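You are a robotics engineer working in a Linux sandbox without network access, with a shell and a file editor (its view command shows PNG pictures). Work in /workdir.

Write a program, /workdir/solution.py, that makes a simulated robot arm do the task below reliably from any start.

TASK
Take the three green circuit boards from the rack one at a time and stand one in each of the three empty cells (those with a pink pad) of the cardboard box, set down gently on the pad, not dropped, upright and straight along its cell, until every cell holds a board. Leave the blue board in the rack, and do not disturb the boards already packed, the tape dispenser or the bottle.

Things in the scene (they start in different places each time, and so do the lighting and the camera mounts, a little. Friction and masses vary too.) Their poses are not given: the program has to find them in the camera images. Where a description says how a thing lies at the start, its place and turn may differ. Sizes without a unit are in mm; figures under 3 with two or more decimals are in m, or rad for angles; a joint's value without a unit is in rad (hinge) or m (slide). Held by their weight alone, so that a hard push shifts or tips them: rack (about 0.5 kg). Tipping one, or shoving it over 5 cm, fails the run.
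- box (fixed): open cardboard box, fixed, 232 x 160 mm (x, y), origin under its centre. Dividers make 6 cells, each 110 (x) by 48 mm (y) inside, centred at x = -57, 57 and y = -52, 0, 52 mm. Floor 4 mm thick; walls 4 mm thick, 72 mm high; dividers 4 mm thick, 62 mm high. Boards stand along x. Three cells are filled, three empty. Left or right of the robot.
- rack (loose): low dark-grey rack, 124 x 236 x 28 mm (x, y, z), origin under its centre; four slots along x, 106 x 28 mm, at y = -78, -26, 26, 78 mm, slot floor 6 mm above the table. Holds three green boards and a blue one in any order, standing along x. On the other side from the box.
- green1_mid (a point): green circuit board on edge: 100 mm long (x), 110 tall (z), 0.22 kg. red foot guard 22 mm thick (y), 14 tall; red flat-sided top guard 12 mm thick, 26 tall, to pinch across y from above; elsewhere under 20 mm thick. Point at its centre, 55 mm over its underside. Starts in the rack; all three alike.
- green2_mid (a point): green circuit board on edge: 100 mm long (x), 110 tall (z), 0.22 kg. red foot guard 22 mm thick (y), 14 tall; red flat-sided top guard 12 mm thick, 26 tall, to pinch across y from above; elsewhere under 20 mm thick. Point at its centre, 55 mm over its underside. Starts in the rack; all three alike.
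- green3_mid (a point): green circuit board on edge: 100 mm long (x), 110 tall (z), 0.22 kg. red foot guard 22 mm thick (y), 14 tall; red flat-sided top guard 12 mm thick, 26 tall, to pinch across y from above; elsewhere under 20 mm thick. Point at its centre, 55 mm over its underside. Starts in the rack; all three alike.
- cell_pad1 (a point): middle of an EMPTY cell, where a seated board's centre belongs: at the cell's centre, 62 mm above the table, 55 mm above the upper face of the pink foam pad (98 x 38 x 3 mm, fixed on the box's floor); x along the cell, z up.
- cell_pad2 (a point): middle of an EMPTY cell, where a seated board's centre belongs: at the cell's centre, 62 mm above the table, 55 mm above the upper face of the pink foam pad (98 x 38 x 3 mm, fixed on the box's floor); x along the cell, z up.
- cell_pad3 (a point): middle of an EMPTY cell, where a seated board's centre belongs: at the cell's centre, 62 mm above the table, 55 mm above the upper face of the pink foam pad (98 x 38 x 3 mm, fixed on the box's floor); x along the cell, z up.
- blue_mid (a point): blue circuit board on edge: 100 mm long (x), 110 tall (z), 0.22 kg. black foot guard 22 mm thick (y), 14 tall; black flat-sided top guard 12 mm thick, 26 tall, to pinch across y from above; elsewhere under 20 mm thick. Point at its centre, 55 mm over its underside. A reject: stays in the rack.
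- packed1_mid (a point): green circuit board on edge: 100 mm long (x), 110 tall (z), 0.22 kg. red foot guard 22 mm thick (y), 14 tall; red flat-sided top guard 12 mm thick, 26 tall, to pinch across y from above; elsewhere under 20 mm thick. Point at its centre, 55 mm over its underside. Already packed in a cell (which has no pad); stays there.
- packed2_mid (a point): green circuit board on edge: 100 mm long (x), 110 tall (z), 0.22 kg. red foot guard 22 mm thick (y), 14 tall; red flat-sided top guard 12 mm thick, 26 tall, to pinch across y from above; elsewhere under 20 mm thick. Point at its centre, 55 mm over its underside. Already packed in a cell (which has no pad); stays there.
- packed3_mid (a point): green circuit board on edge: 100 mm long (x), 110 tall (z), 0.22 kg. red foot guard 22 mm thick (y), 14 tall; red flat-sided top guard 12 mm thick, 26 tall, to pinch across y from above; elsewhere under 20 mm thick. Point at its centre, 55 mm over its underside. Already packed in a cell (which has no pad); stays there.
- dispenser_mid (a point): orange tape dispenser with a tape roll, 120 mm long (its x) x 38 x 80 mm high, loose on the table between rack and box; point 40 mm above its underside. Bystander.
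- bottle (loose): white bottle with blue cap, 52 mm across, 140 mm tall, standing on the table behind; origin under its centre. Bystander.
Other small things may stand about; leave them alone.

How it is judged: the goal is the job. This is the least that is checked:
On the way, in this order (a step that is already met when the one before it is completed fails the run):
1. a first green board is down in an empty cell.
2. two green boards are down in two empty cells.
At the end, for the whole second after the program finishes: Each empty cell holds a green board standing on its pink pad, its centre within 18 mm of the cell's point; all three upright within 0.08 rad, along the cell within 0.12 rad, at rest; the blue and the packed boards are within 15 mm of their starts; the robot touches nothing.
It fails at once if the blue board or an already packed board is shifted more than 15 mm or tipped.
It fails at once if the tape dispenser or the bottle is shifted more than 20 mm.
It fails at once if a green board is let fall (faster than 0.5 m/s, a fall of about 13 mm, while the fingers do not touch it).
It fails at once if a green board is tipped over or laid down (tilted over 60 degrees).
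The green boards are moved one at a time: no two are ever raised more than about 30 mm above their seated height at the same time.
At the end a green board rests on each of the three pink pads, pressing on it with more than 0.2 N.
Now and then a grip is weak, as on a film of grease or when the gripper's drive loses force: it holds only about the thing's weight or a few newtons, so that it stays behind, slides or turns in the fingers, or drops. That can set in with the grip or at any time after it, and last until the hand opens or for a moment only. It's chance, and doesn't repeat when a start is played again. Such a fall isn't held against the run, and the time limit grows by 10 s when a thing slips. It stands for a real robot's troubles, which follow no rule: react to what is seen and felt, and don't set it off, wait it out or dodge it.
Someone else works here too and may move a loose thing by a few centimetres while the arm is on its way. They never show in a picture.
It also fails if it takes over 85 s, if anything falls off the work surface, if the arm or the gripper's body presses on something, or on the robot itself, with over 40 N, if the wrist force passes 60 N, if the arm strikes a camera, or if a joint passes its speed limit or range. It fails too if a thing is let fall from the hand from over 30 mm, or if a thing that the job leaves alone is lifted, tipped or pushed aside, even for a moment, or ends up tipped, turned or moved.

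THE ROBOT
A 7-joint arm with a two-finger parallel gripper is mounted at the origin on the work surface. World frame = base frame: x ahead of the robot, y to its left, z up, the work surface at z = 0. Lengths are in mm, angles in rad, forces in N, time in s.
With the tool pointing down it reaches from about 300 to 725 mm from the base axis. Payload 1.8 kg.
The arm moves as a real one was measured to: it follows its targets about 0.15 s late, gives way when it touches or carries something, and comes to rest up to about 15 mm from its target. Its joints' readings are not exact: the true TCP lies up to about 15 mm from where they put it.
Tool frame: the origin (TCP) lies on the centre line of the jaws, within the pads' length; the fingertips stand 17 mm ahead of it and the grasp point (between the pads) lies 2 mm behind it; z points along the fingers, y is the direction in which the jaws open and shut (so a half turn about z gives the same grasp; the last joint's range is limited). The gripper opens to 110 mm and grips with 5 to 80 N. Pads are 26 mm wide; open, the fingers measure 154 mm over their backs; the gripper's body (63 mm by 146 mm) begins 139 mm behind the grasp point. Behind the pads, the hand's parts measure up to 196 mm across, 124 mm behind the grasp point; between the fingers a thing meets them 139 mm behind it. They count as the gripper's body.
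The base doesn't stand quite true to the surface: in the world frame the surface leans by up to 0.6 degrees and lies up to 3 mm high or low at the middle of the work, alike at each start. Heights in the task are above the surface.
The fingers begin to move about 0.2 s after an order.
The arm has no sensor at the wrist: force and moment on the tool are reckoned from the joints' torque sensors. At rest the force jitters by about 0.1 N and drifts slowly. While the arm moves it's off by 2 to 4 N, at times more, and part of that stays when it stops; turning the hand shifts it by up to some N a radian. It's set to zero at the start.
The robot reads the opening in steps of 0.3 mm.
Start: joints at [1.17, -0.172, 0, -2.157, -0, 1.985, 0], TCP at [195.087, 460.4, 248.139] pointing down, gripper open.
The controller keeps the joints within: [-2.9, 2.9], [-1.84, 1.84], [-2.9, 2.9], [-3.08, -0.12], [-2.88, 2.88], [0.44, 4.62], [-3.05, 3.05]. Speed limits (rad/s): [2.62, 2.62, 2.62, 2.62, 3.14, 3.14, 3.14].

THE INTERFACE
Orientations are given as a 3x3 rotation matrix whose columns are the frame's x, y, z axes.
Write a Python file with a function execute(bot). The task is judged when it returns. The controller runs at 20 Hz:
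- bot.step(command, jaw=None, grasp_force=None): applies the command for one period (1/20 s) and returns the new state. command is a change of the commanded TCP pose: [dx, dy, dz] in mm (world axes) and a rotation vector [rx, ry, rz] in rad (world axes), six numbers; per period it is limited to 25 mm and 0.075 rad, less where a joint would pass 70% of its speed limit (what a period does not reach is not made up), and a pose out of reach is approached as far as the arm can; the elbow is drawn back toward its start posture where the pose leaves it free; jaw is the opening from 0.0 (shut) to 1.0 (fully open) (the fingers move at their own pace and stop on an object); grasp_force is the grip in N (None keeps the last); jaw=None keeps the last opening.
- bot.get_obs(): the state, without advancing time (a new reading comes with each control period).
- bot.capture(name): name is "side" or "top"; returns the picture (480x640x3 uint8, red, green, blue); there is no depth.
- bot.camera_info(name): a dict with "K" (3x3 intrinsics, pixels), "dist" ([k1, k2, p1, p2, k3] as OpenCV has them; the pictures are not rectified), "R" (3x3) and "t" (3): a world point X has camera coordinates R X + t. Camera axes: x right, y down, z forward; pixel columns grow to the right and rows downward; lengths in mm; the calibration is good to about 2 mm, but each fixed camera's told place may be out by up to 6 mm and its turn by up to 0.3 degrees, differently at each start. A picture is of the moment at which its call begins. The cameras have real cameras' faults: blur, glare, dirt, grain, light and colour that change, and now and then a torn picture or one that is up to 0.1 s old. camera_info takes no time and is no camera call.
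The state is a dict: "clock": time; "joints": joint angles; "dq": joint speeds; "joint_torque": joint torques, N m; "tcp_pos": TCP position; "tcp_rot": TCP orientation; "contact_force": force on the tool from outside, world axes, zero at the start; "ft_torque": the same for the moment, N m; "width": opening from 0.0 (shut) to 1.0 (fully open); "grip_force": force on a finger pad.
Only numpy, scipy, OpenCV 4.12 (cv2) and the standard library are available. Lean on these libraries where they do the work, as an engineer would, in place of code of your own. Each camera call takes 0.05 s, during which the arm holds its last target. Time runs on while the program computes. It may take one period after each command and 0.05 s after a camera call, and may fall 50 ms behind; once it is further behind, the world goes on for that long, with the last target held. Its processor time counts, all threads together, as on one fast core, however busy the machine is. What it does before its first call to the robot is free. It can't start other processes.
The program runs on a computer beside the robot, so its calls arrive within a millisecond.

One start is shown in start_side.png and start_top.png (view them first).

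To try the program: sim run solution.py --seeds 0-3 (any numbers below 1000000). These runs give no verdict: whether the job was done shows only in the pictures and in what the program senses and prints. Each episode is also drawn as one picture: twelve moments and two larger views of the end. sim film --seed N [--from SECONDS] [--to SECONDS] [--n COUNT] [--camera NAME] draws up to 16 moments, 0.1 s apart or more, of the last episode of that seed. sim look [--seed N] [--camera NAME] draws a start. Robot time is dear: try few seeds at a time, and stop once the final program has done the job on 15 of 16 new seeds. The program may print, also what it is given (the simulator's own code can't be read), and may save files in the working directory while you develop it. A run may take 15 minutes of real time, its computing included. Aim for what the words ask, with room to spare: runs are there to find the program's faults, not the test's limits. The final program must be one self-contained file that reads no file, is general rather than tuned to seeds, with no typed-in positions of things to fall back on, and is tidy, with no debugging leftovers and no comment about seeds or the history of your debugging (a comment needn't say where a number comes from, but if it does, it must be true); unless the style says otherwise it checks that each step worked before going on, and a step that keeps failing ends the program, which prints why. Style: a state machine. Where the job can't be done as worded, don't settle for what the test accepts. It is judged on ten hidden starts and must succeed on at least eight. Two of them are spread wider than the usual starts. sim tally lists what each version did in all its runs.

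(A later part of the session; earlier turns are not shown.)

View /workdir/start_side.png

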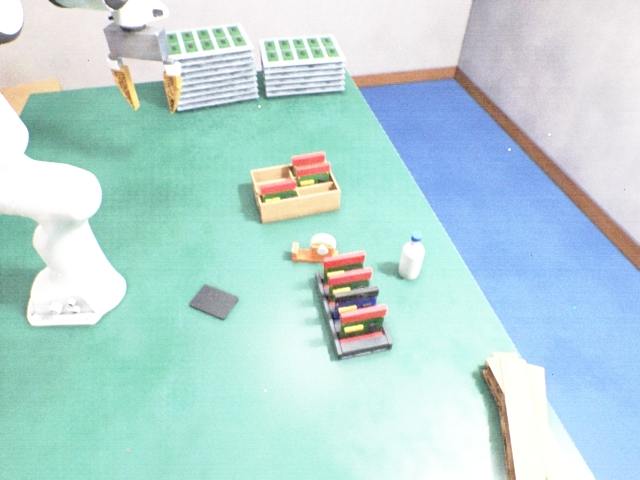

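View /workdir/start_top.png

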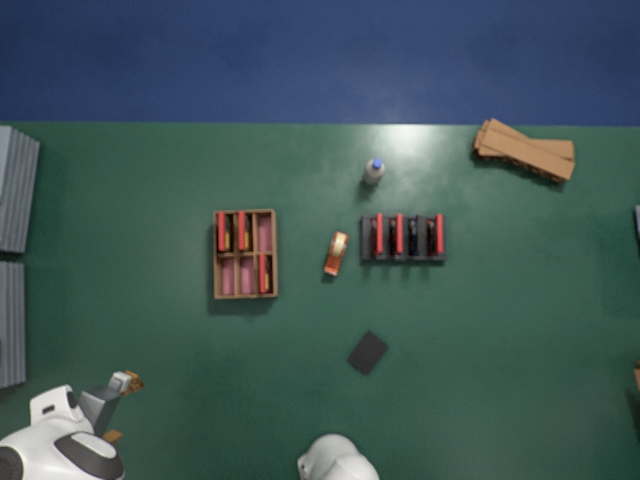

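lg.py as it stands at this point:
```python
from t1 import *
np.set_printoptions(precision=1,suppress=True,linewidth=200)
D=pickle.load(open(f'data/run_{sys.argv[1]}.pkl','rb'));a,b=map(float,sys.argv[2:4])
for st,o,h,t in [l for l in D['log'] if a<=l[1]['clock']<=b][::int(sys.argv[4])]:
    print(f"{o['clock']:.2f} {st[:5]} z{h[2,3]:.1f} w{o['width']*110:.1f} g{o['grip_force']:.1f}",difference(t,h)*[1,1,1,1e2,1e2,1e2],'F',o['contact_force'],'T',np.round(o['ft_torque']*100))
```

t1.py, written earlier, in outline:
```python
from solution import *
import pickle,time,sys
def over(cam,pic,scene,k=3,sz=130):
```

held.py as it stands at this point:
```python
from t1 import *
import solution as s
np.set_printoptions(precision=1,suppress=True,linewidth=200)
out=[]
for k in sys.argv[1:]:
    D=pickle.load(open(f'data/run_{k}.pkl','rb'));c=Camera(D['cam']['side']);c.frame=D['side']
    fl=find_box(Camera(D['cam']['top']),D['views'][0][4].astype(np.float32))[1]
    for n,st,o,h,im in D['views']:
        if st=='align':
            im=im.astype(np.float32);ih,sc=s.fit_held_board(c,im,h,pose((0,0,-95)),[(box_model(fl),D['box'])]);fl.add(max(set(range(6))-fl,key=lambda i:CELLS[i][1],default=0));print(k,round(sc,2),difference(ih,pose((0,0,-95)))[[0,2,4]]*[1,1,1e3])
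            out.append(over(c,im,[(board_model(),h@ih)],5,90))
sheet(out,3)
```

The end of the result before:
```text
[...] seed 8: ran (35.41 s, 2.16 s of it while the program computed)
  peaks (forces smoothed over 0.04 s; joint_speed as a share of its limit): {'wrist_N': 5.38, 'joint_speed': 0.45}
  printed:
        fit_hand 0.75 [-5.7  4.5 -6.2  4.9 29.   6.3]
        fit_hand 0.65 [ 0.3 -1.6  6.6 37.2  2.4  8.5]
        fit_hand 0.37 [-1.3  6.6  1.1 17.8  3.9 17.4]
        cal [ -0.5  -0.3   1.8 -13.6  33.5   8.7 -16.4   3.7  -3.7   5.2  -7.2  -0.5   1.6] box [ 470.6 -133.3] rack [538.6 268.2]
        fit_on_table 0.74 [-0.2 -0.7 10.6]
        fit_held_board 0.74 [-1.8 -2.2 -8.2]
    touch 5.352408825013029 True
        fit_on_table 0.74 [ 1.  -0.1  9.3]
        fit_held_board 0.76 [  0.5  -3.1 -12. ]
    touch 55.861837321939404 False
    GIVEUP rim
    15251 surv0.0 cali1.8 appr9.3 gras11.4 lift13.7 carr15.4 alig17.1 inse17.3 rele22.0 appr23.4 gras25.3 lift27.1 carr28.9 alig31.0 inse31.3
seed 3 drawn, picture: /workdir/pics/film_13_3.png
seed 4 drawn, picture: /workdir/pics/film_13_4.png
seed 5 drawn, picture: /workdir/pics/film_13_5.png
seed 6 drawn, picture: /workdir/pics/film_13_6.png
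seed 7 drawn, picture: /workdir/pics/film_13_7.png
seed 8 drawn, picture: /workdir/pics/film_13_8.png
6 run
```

```bash
cd /workdir; sed -i 's/sheet(out,3)/sheet(out,4)/' held.py; python3 held.py 19376 3650 15251 13416 1769; python3 lg.py 19376 47 49 2; echo; python3 lg.py 3650 19.6 22 2; echo;python3 lg.py 15251 33.8 36 2
```

View /workdir/a.png

```text
19376 0.75 [-0.3  0.6  2.5]
19376 0.79 [-2.1 -0.2 -3.3]
19376 0.76 [  4.9   0.8 -23.5]
3650 0.71 [  1.9   2.8 -36.3]
15251 0.74 [-1.8 -2.1 -7.3]
15251 0.76 [  0.5  -3.1 -12.5]
13416 0.83 [-2.   3.6 -1.6]
13416 0.76 [-5.3 -0.6 28.6]
13416 0.64 [-5.  -2.  11.3]
1769 0.8 [-0.5  1.2 -9.8]
1769 0.76 [ -0.6  -0.1 -17.4]
1769 0.7 [-5.5 -0.   3.8]
47.02 inser z173.3 w9.7 g33.0 [ 0.3 -0.2 -4.6  0.   0.2 -0. ] F [ 0.7  3.4 -1.7] T [ 56. -17. -20.]
47.12 inser z169.1 w9.7 g33.0 [ 1.6 -0.9 -5.4 -0.1 -0.   0. ] F [ 0.3  2.1 -1.9] T [ 37. -13. -11.]
47.23 inser z163.6 w9.7 g33.0 [ 1.8 -0.9 -4.8 -0.1 -0.1  0. ] F [ 1.3  2.  -0.2] T [ 33. -45. -11.]
47.33 inser z160.2 w9.7 g33.0 [-1.4  0.3 -6.5  0.2  0.6  0.1] F [1.7 1.7 0.8] T [ 27. -56. -13.]
47.42 inser z157.4 w8.9 g60.0 [-4.2  1.1 -8.7  0.5  1.2  0.1] F [2.5 2.  5. ] T [ 36. -67. -17.]
47.52 inser z156.4 w8.9 g60.0 [ -5.7   1.6 -10.1   0.6   1.5   0.1] F [1.9 1.4 7.2] T [ 31. -20. -11.]

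19.64 inser z166.6 w9.7 g59.9 [ 2.  -1.9 -4.8 -0.4 -0.   0.1] F [ 1.4 -3.1 -1.9] T [-47. -25.  62.]
19.74 inser z162.2 w9.7 g60.0 [ 1.2 -1.6 -5.5 -0.3  0.2  0.1] F [ 2.1 -2.6  6. ] T [-16.  17.  51.]
19.84 inser z161.7 w9.7 g60.0 [  0.4  -1.9 -10.   -0.3   0.3  -0. ] F [ 1.2 -2.9  7. ] T [-52.  50.  54.]
19.94 inser z161.7 w9.7 g60.0 [ 0.4 -1.8 -9.9 -0.3  0.3 -0. ] F [ 1.3 -2.5  7.4] T [-31.  43.  48.]

33.81 inser z158.8 w8.9 g60.0 [ 2.  -0.1 -3.7 -0.  -0.3  0.1] F [-1.9  1.9 -2.1] T [ 7.  0. -8.]
33.91 inser z154.7 w8.9 g60.0 [ 0.1  0.  -4.6  0.   0.1  0.2] F [-0.6  2.7  3.6] T [ 18.  16. -16.]
34.01 inser z154.0 w8.9 g60.0 [-0.9 -0.2 -8.9  0.   0.3  0.1] F [-1.4  2.1  5.3] T [  2.  49. -10.]
34.11 inser z153.9 w8.9 g60.0 [-0.8 -0.1 -8.9  0.   0.3  0.1] F [-1.4  2.4  5.3] T [ 19.  51. -16.]
```

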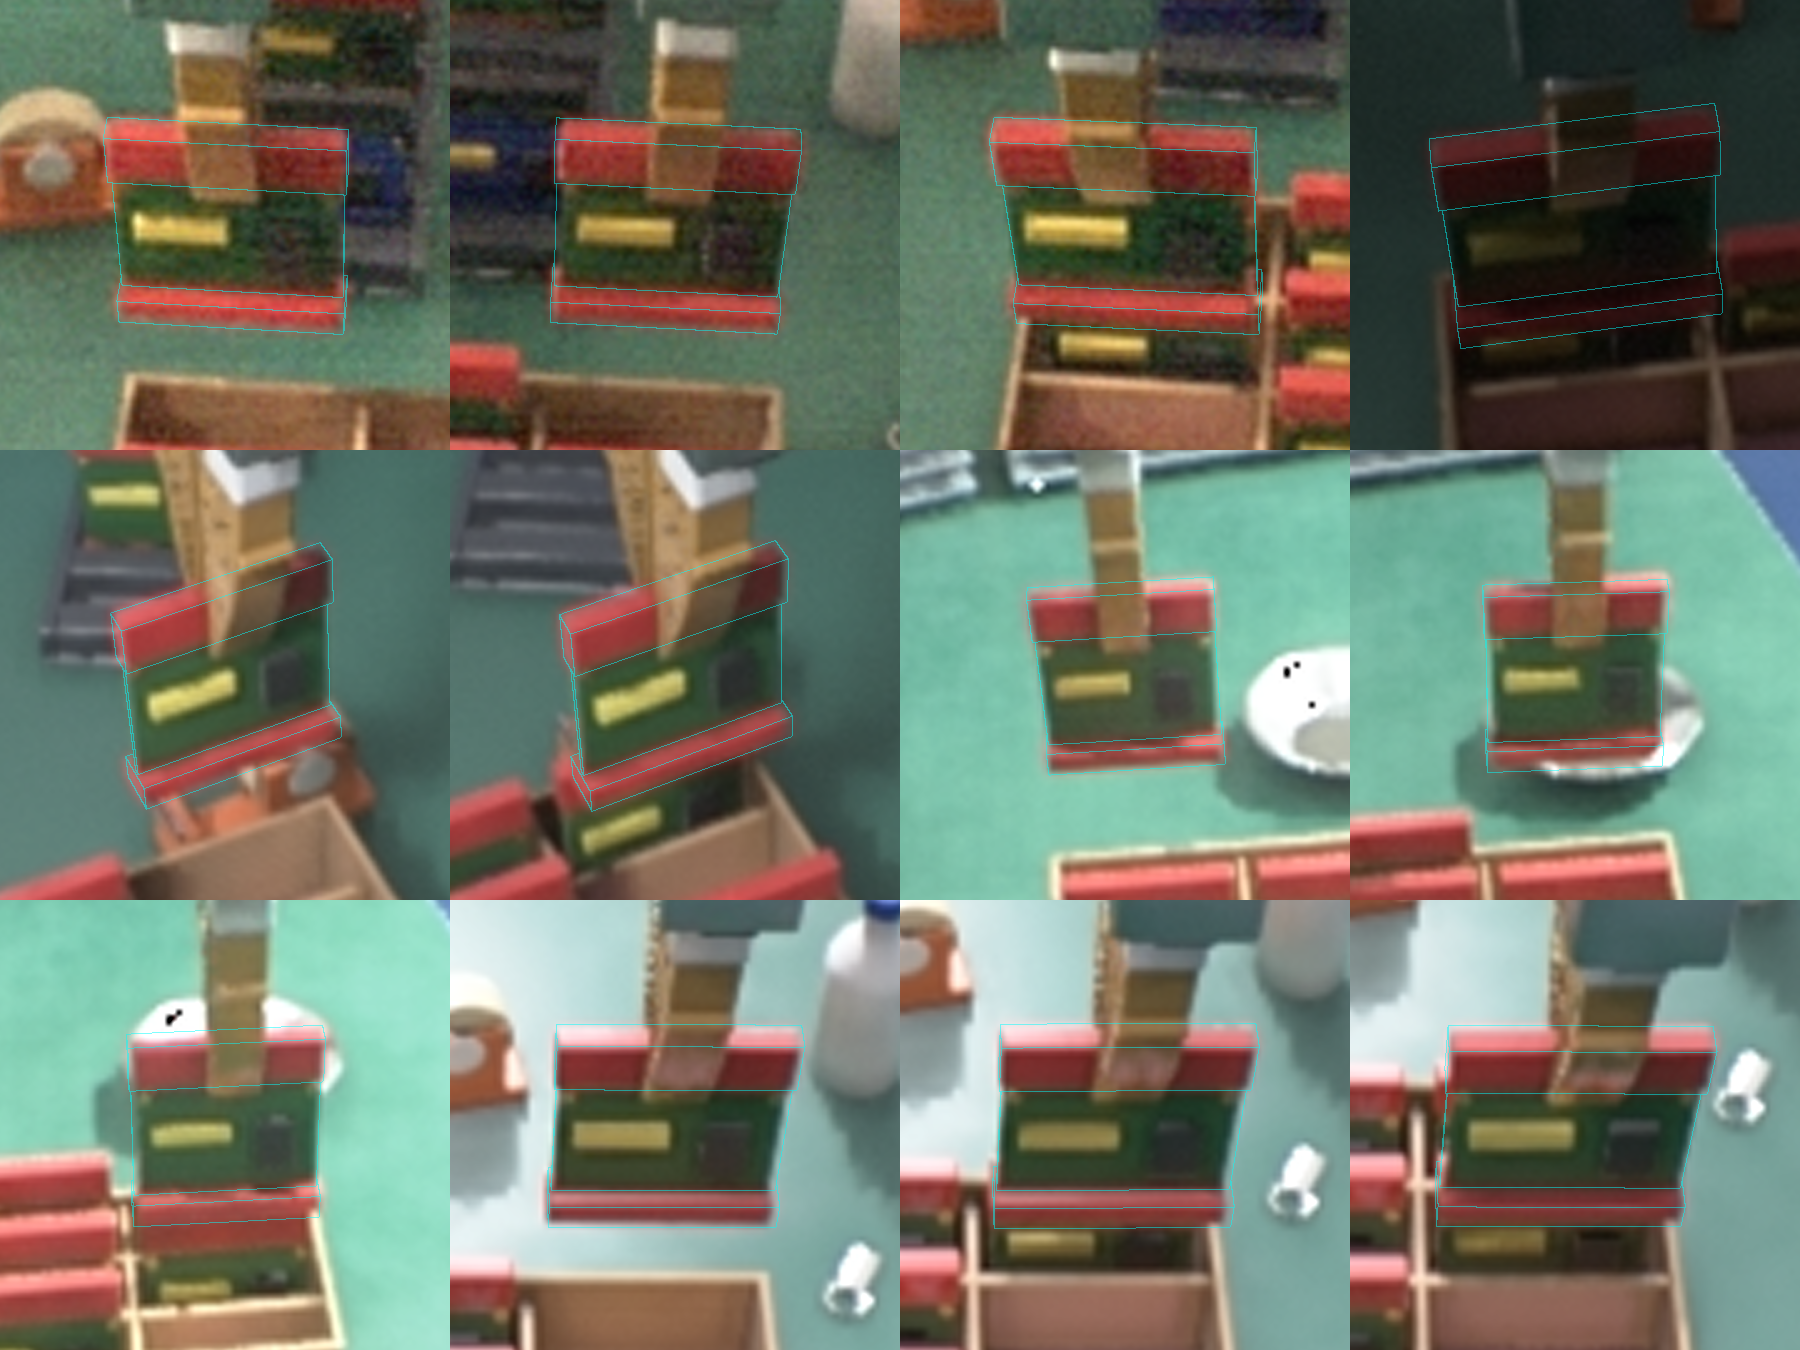

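```bash
cd /workdir; cat > sight.py <<'E'
from t1 import *
np.set_printoptions(precision=1,suppress=True,linewidth=200);S=np.array([1,1,1,1e3,1e3,1e3])
out=[]
for k in sys.argv[1:]:
    D=pickle.load(open(f'data/run_{k}.pkl','rb'));C={n:Camera(D['cam'][n]) for n in D['cam']};C['side'].frame=D['side']
    for n,i,r in D['calls']:
        if n=='fit_hand':
            for v in D['views'][i-2:i]: out.append(over(C[v[0]],v[4],[(hand_model(110),r[0]),(HAND_BODY,r[0])],2.6,125))
sheet(out,6)
E
python3 sight.py 15251 3650 19376 13416
cat > grip.py <<'E'
import pickle,glob,sys
for f in ([f'data/run_{k}.pkl' for k in sys.argv[1:]] or glob.glob('data/run_*')):
    L=pickle.load(open(f,'rb'))['log'];last=None;o_=[]
    for st,o,h,t in L:
        c=(o['width']*110,o['grip_force'])
        if c[0]<14 and st!='release' and (last is None or abs(c[0]-last[0])>.4 or abs(c[1]-last[1])>3):o_.append(f"{o['clock']:.2f}{st[:3]} z{h[2,3]:.0f} w{c[0]:.1f} g{c[1]:.0f}");last=c
        if c[0]>=14:last=None
    print(f,' | '.join(o_))
E
python3 grip.py
```

View /workdir/a.png

```text
data/run_1769.pkl 13.12gra z103 w10.9 g18 | 13.18gra z103 w9.7 g60 | 28.01gra z103 w10.9 g18 | 28.06gra z103 w9.7 g60 | 42.93gra z103 w10.9 g18 | 42.98gra z103 w9.7 g60
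data/run_13416.pkl 12.87gra z100 w10.9 g18 | 12.92gra z100 w9.7 g60 | 26.54gra z99 w10.9 g18 | 26.59gra z99 w9.7 g60 | 40.66gra z102 w10.9 g18 | 40.71gra z102 w9.7 g60
data/run_33863.pkl 12.88gra z103 w10.9 g19 | 12.93gra z103 w9.7 g60 | 27.95gra z103 w10.9 g18 | 28.00gra z103 w9.7 g60 | 29.65lif z234 w9.5 g44 | 42.65gra z103 w10.9 g18 | 42.70gra z103 w8.9 g60
data/run_19008.pkl 12.93gra z99 w10.9 g18 | 12.97gra z99 w9.7 g60 | 27.31gra z99 w10.9 g18 | 27.36gra z99 w9.7 g60 | 40.92gra z99 w10.9 g18 | 40.97gra z99 w9.7 g60
data/run_19376.pkl 12.81gra z99 w10.9 g18 | 12.86gra z99 w9.7 g60 | 26.20gra z99 w10.9 g18 | 26.25gra z99 w9.7 g60 | 40.08gra z99 w10.9 g18 | 40.13gra z99 w9.7 g60 | 40.73lif z104 w9.2 g61 | 40.78lif z106 w9.7 g35 | 47.42ins z157 w8.9 g60
data/run_15251.pkl 13.35gra z101 w10.9 g18 | 13.40gra z100 w9.7 g60 | 26.83gra z99 w10.9 g18 | 26.88gra z99 w9.7 g60 | 27.03gra z99 w8.9 g61 | 27.08gra z99 w10.9 g14 | 27.13gra z99 w11.2 g10 | 27.43lif z102 w8.9 g60
data/run_19084.pkl 12.82gra z99 w10.9 g20 | 12.88gra z99 w9.7 g60 | 28.23gra z99 w10.9 g19 | 28.28gra z99 w9.7 g60 | 42.84gra z99 w10.9 g18 | 42.89gra z99 w9.7 g60
data/run_3650.pkl 12.80gra z99 w10.9 g18 | 12.85gra z99 w9.7 g60
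```

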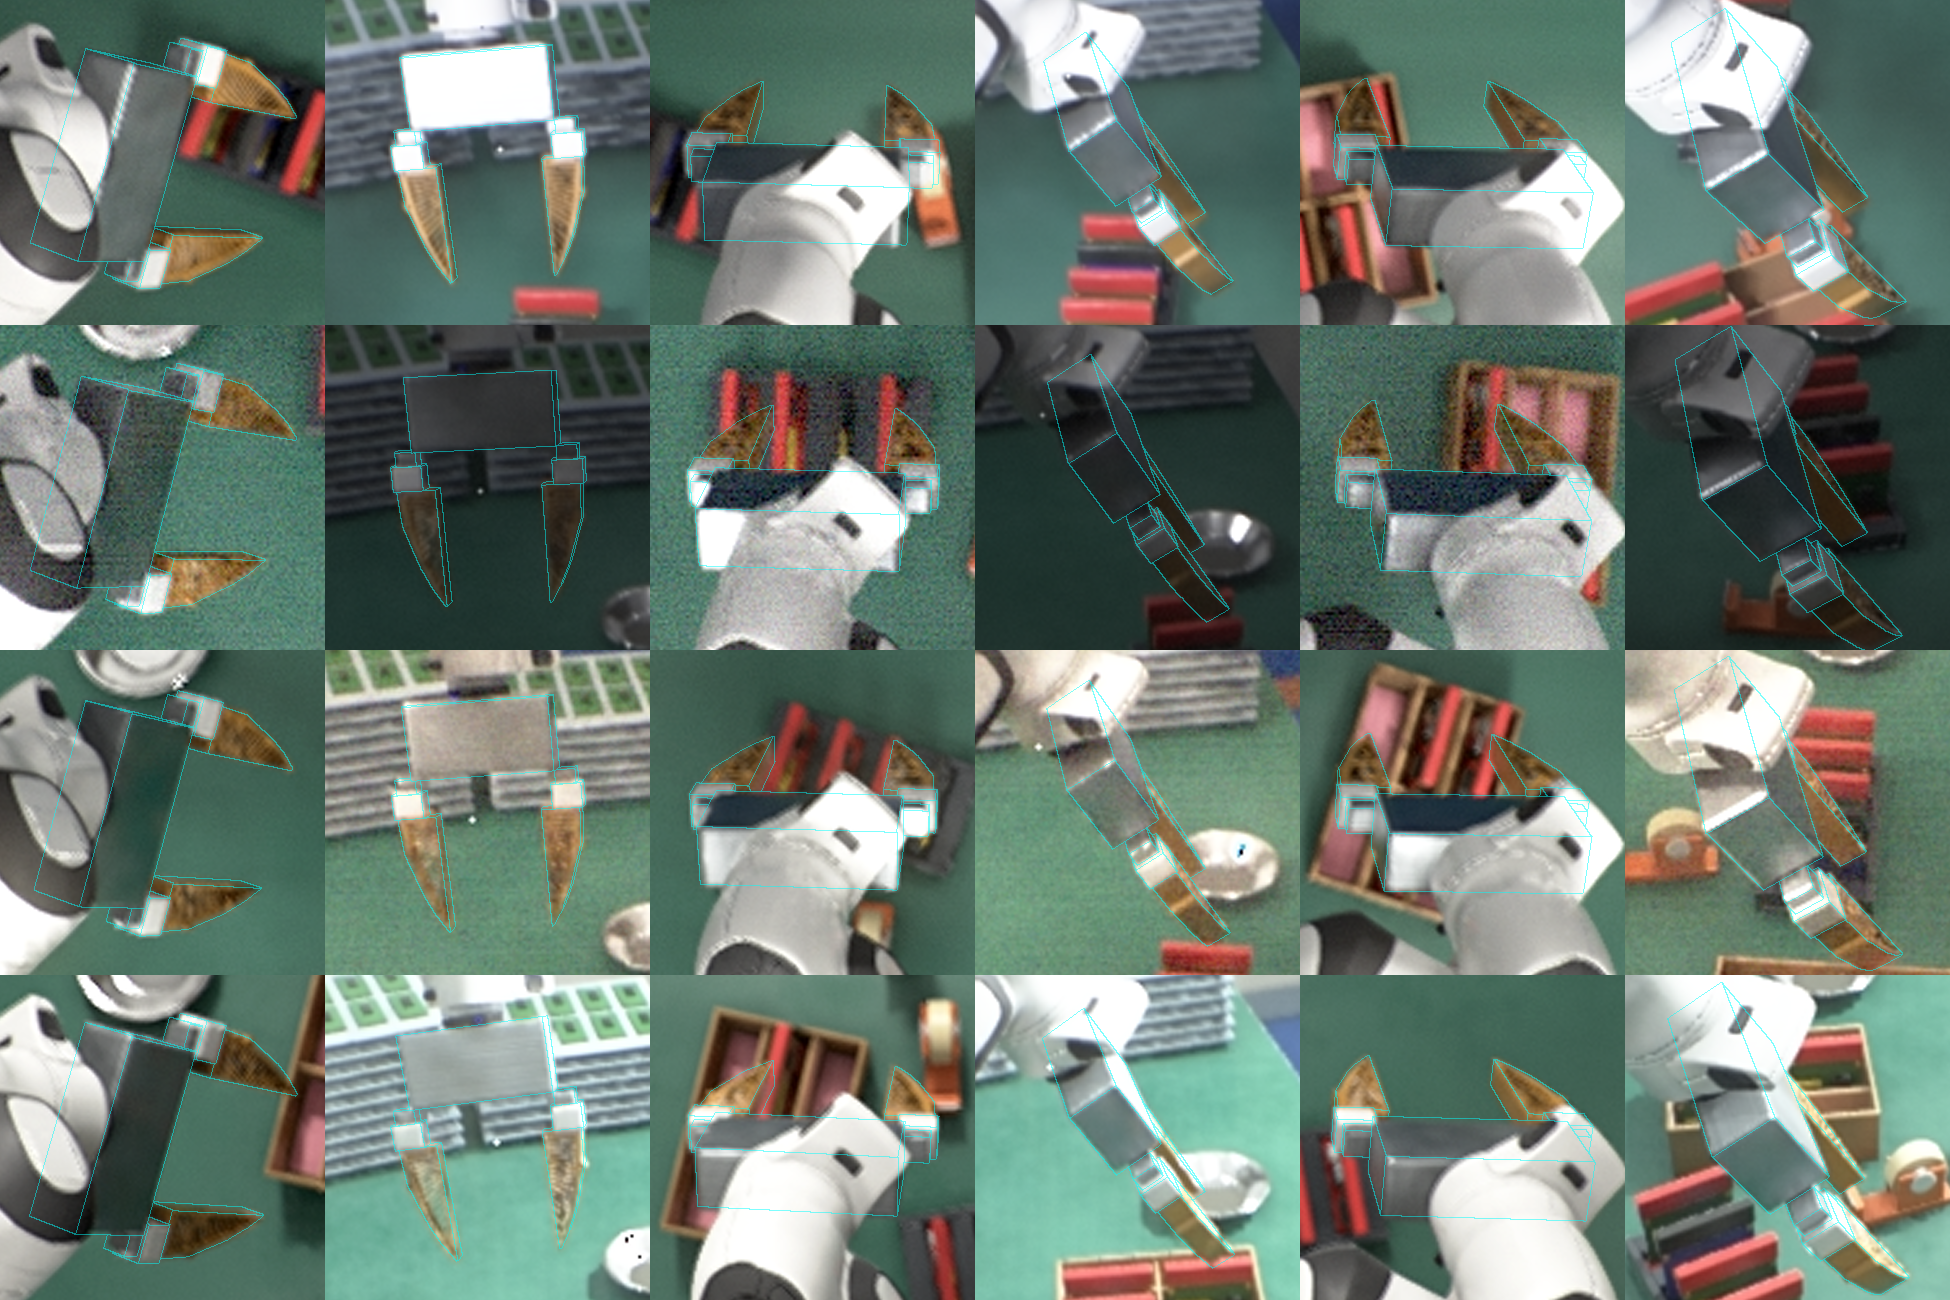

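```bash
cd /workdir; cat > fin.py <<'E'
from t1 import *
np.set_printoptions(precision=1,suppress=True,linewidth=200)
def bm(fl,off):
    s=box_model(fl);s=[q for q in s if q.faces[0][2][0] not in('foot','green','guard')]
    for k,i in enumerate(sorted(fl)): s+=[Solid(q.faces,CELLS[i]) for q in board_model(np.add(CELLS[i],off[2*k:2*k+2]),4 if i in f0 else 7)]
    return s
def rm(g,b,off):
    s=rack_model(set(),b)
    for k,i in enumerate(sorted(g)): s+=[Solid(q.faces,SLOTS[i]) for q in board_model(np.add(SLOTS[i],off[2*k:2*k+2]),6)]
    return s
def fit(v,m,F,n):
    return refine(v,lambda x:[(m(x[3:]),F@pose((x[0],x[1],0),(0,0,x[2]/1e3)))],np.zeros(3+2*n),[1.5,1.5,15]+[1.5]*2*n,[30,30,100]+[20]*2*n)[0]
for k in sys.argv[1:]:
    D=pickle.load(open(f'data/run_{k}.pkl','rb'));C={n:Camera(D['cam'][n]) for n in D['cam']};C['side'].frame=D['side']
    V=[(C[v[0]],v[4].astype(np.float32)) for v in D['views']];f0=find_box(*V[0])[1];g=set(range(4))-{D['blue']}
    print(k,'boxy',round(D['box'][1,3]),f0,'top',fit(V[:1],lambda o:bm(f0,o),D['box'],3),'side',fit(V[1:2],lambda o:bm(f0,o),D['box'],3)[:3],'rack',fit(V[:1],lambda o:rm(g,D['blue'],o),D['rack'],3))
    if D['views'][-1][1]=='inspect':
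        x=fit(V[-2:],lambda o:bm(set(range(6)),o),D['box'],6);print('      final',x[:3],{i:x[3+2*i:5+2*i].round(1).tolist() for i in range(6) if i not in f0})
E
OPENBLAS_NUM_THREADS=1 python3 fin.py 33863 1769 19084 19376 19008 3650 13416 15251
```

```text
33863 boxy 189 {1, 2, 3} top [ 0.  -0.6 -4.2  0.1  0.5  2.4  0.3 -0.1  1.8] side [ 1.   0.6 -3.4] rack [ 1.6  2.8  1.4 -3.  -2.9 -2.6 -2.9 -1.4 -3.4]
      final [-0.2  0.4 -1.4] {0: [0.0, -1.7], 4: [-1.0, 0.2], 5: [-1.7, 0.0]}
1769 boxy -227 {0, 1, 2} top [-0.1  0.2  0.8  0.7 -0.1 -0.5  0.1 -0.3  0.4] side [-0.2 -0.1  4.6] rack [ 0.1 -1.7  3.  -0.4  1.3 -0.3  1.8  0.2  2.2]
      final [ 0.6 -0.7  3.8] {3: [1.9, 2.1], 4: [-0.7, 1.7], 5: [-1.1, 0.9]}
19084 boxy 232 {0, 1, 5} top [-0.3 -0.6 -4.6  1.5  0.8  0.8  0.8  0.   1.7] side [ 0.4 -0.3 -1. ] rack [ 0.2  2.8  4.  -0.8 -3.1 -0.3 -2.9  0.2 -2.3]
      final [ 0.  -0.3  6. ] {2: [-0.4, 0.2], 3: [-1.3, -0.1], 4: [-1.1, 0.6]}
19376 boxy -210 {1, 3, 4} top [-0.2  1.  -0.7  2.1 -1.6  1.3 -1.2  1.9 -1.4] side [ 0.4 -0.1  0.7] rack [-2.2 -1.8  4.3  1.   1.5  2.   1.3  3.5  2. ]
19008 boxy 174 {0, 4, 5} top [ 0.  -0.7  2.5 -0.8  1.5 -0.2  1.   1.2  0.9] side [0.1 0.1 7.8] rack [ 5.   0.6 -1.1 -6.6 -0.4 -5.4 -0.5 -5.  -0.5]
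      final [ 1.3 -0.5  0.6] {1: [-3.0, 0.4], 2: [-2.5, 0.3], 3: [-0.3, 0.6]}
3650 boxy -328 {0, 2, 5} top [ 0.   0.1  1.4 -0.4 -0.2  1.   0.   3.4 -0.4] side [-0.   0.  -4.7] rack [ 1.7 -2.6 -2.8 -3.3  2.2 -3.1  2.7 -2.7  3. ]
13416 boxy 194 {0, 1, 4} top [-0.1 -0.7 -0.3  1.   0.6  0.9  0.9  1.6  1.1] side [0.3 0.3 4.6] rack [ 0.3  1.2  0.  -0.7 -1.3 -0.3 -1.1 -0.5 -1.2]
      final [0.5 0.4 5.2] {2: [0.6, -0.1], 3: [-1.3, -0.7], 5: [2.1, -0.6]}
15251 boxy -133 {1, 2, 3} top [ 0.   0.8 -0.5 -0.5 -1.8 -1.2 -1.5 -1.1 -1.7] side [-0.4 -0.3 -1.5] rack [ 6.7  2.9  3.6 -8.  -3.7 -7.9 -2.8 -6.6 -2. ]
```

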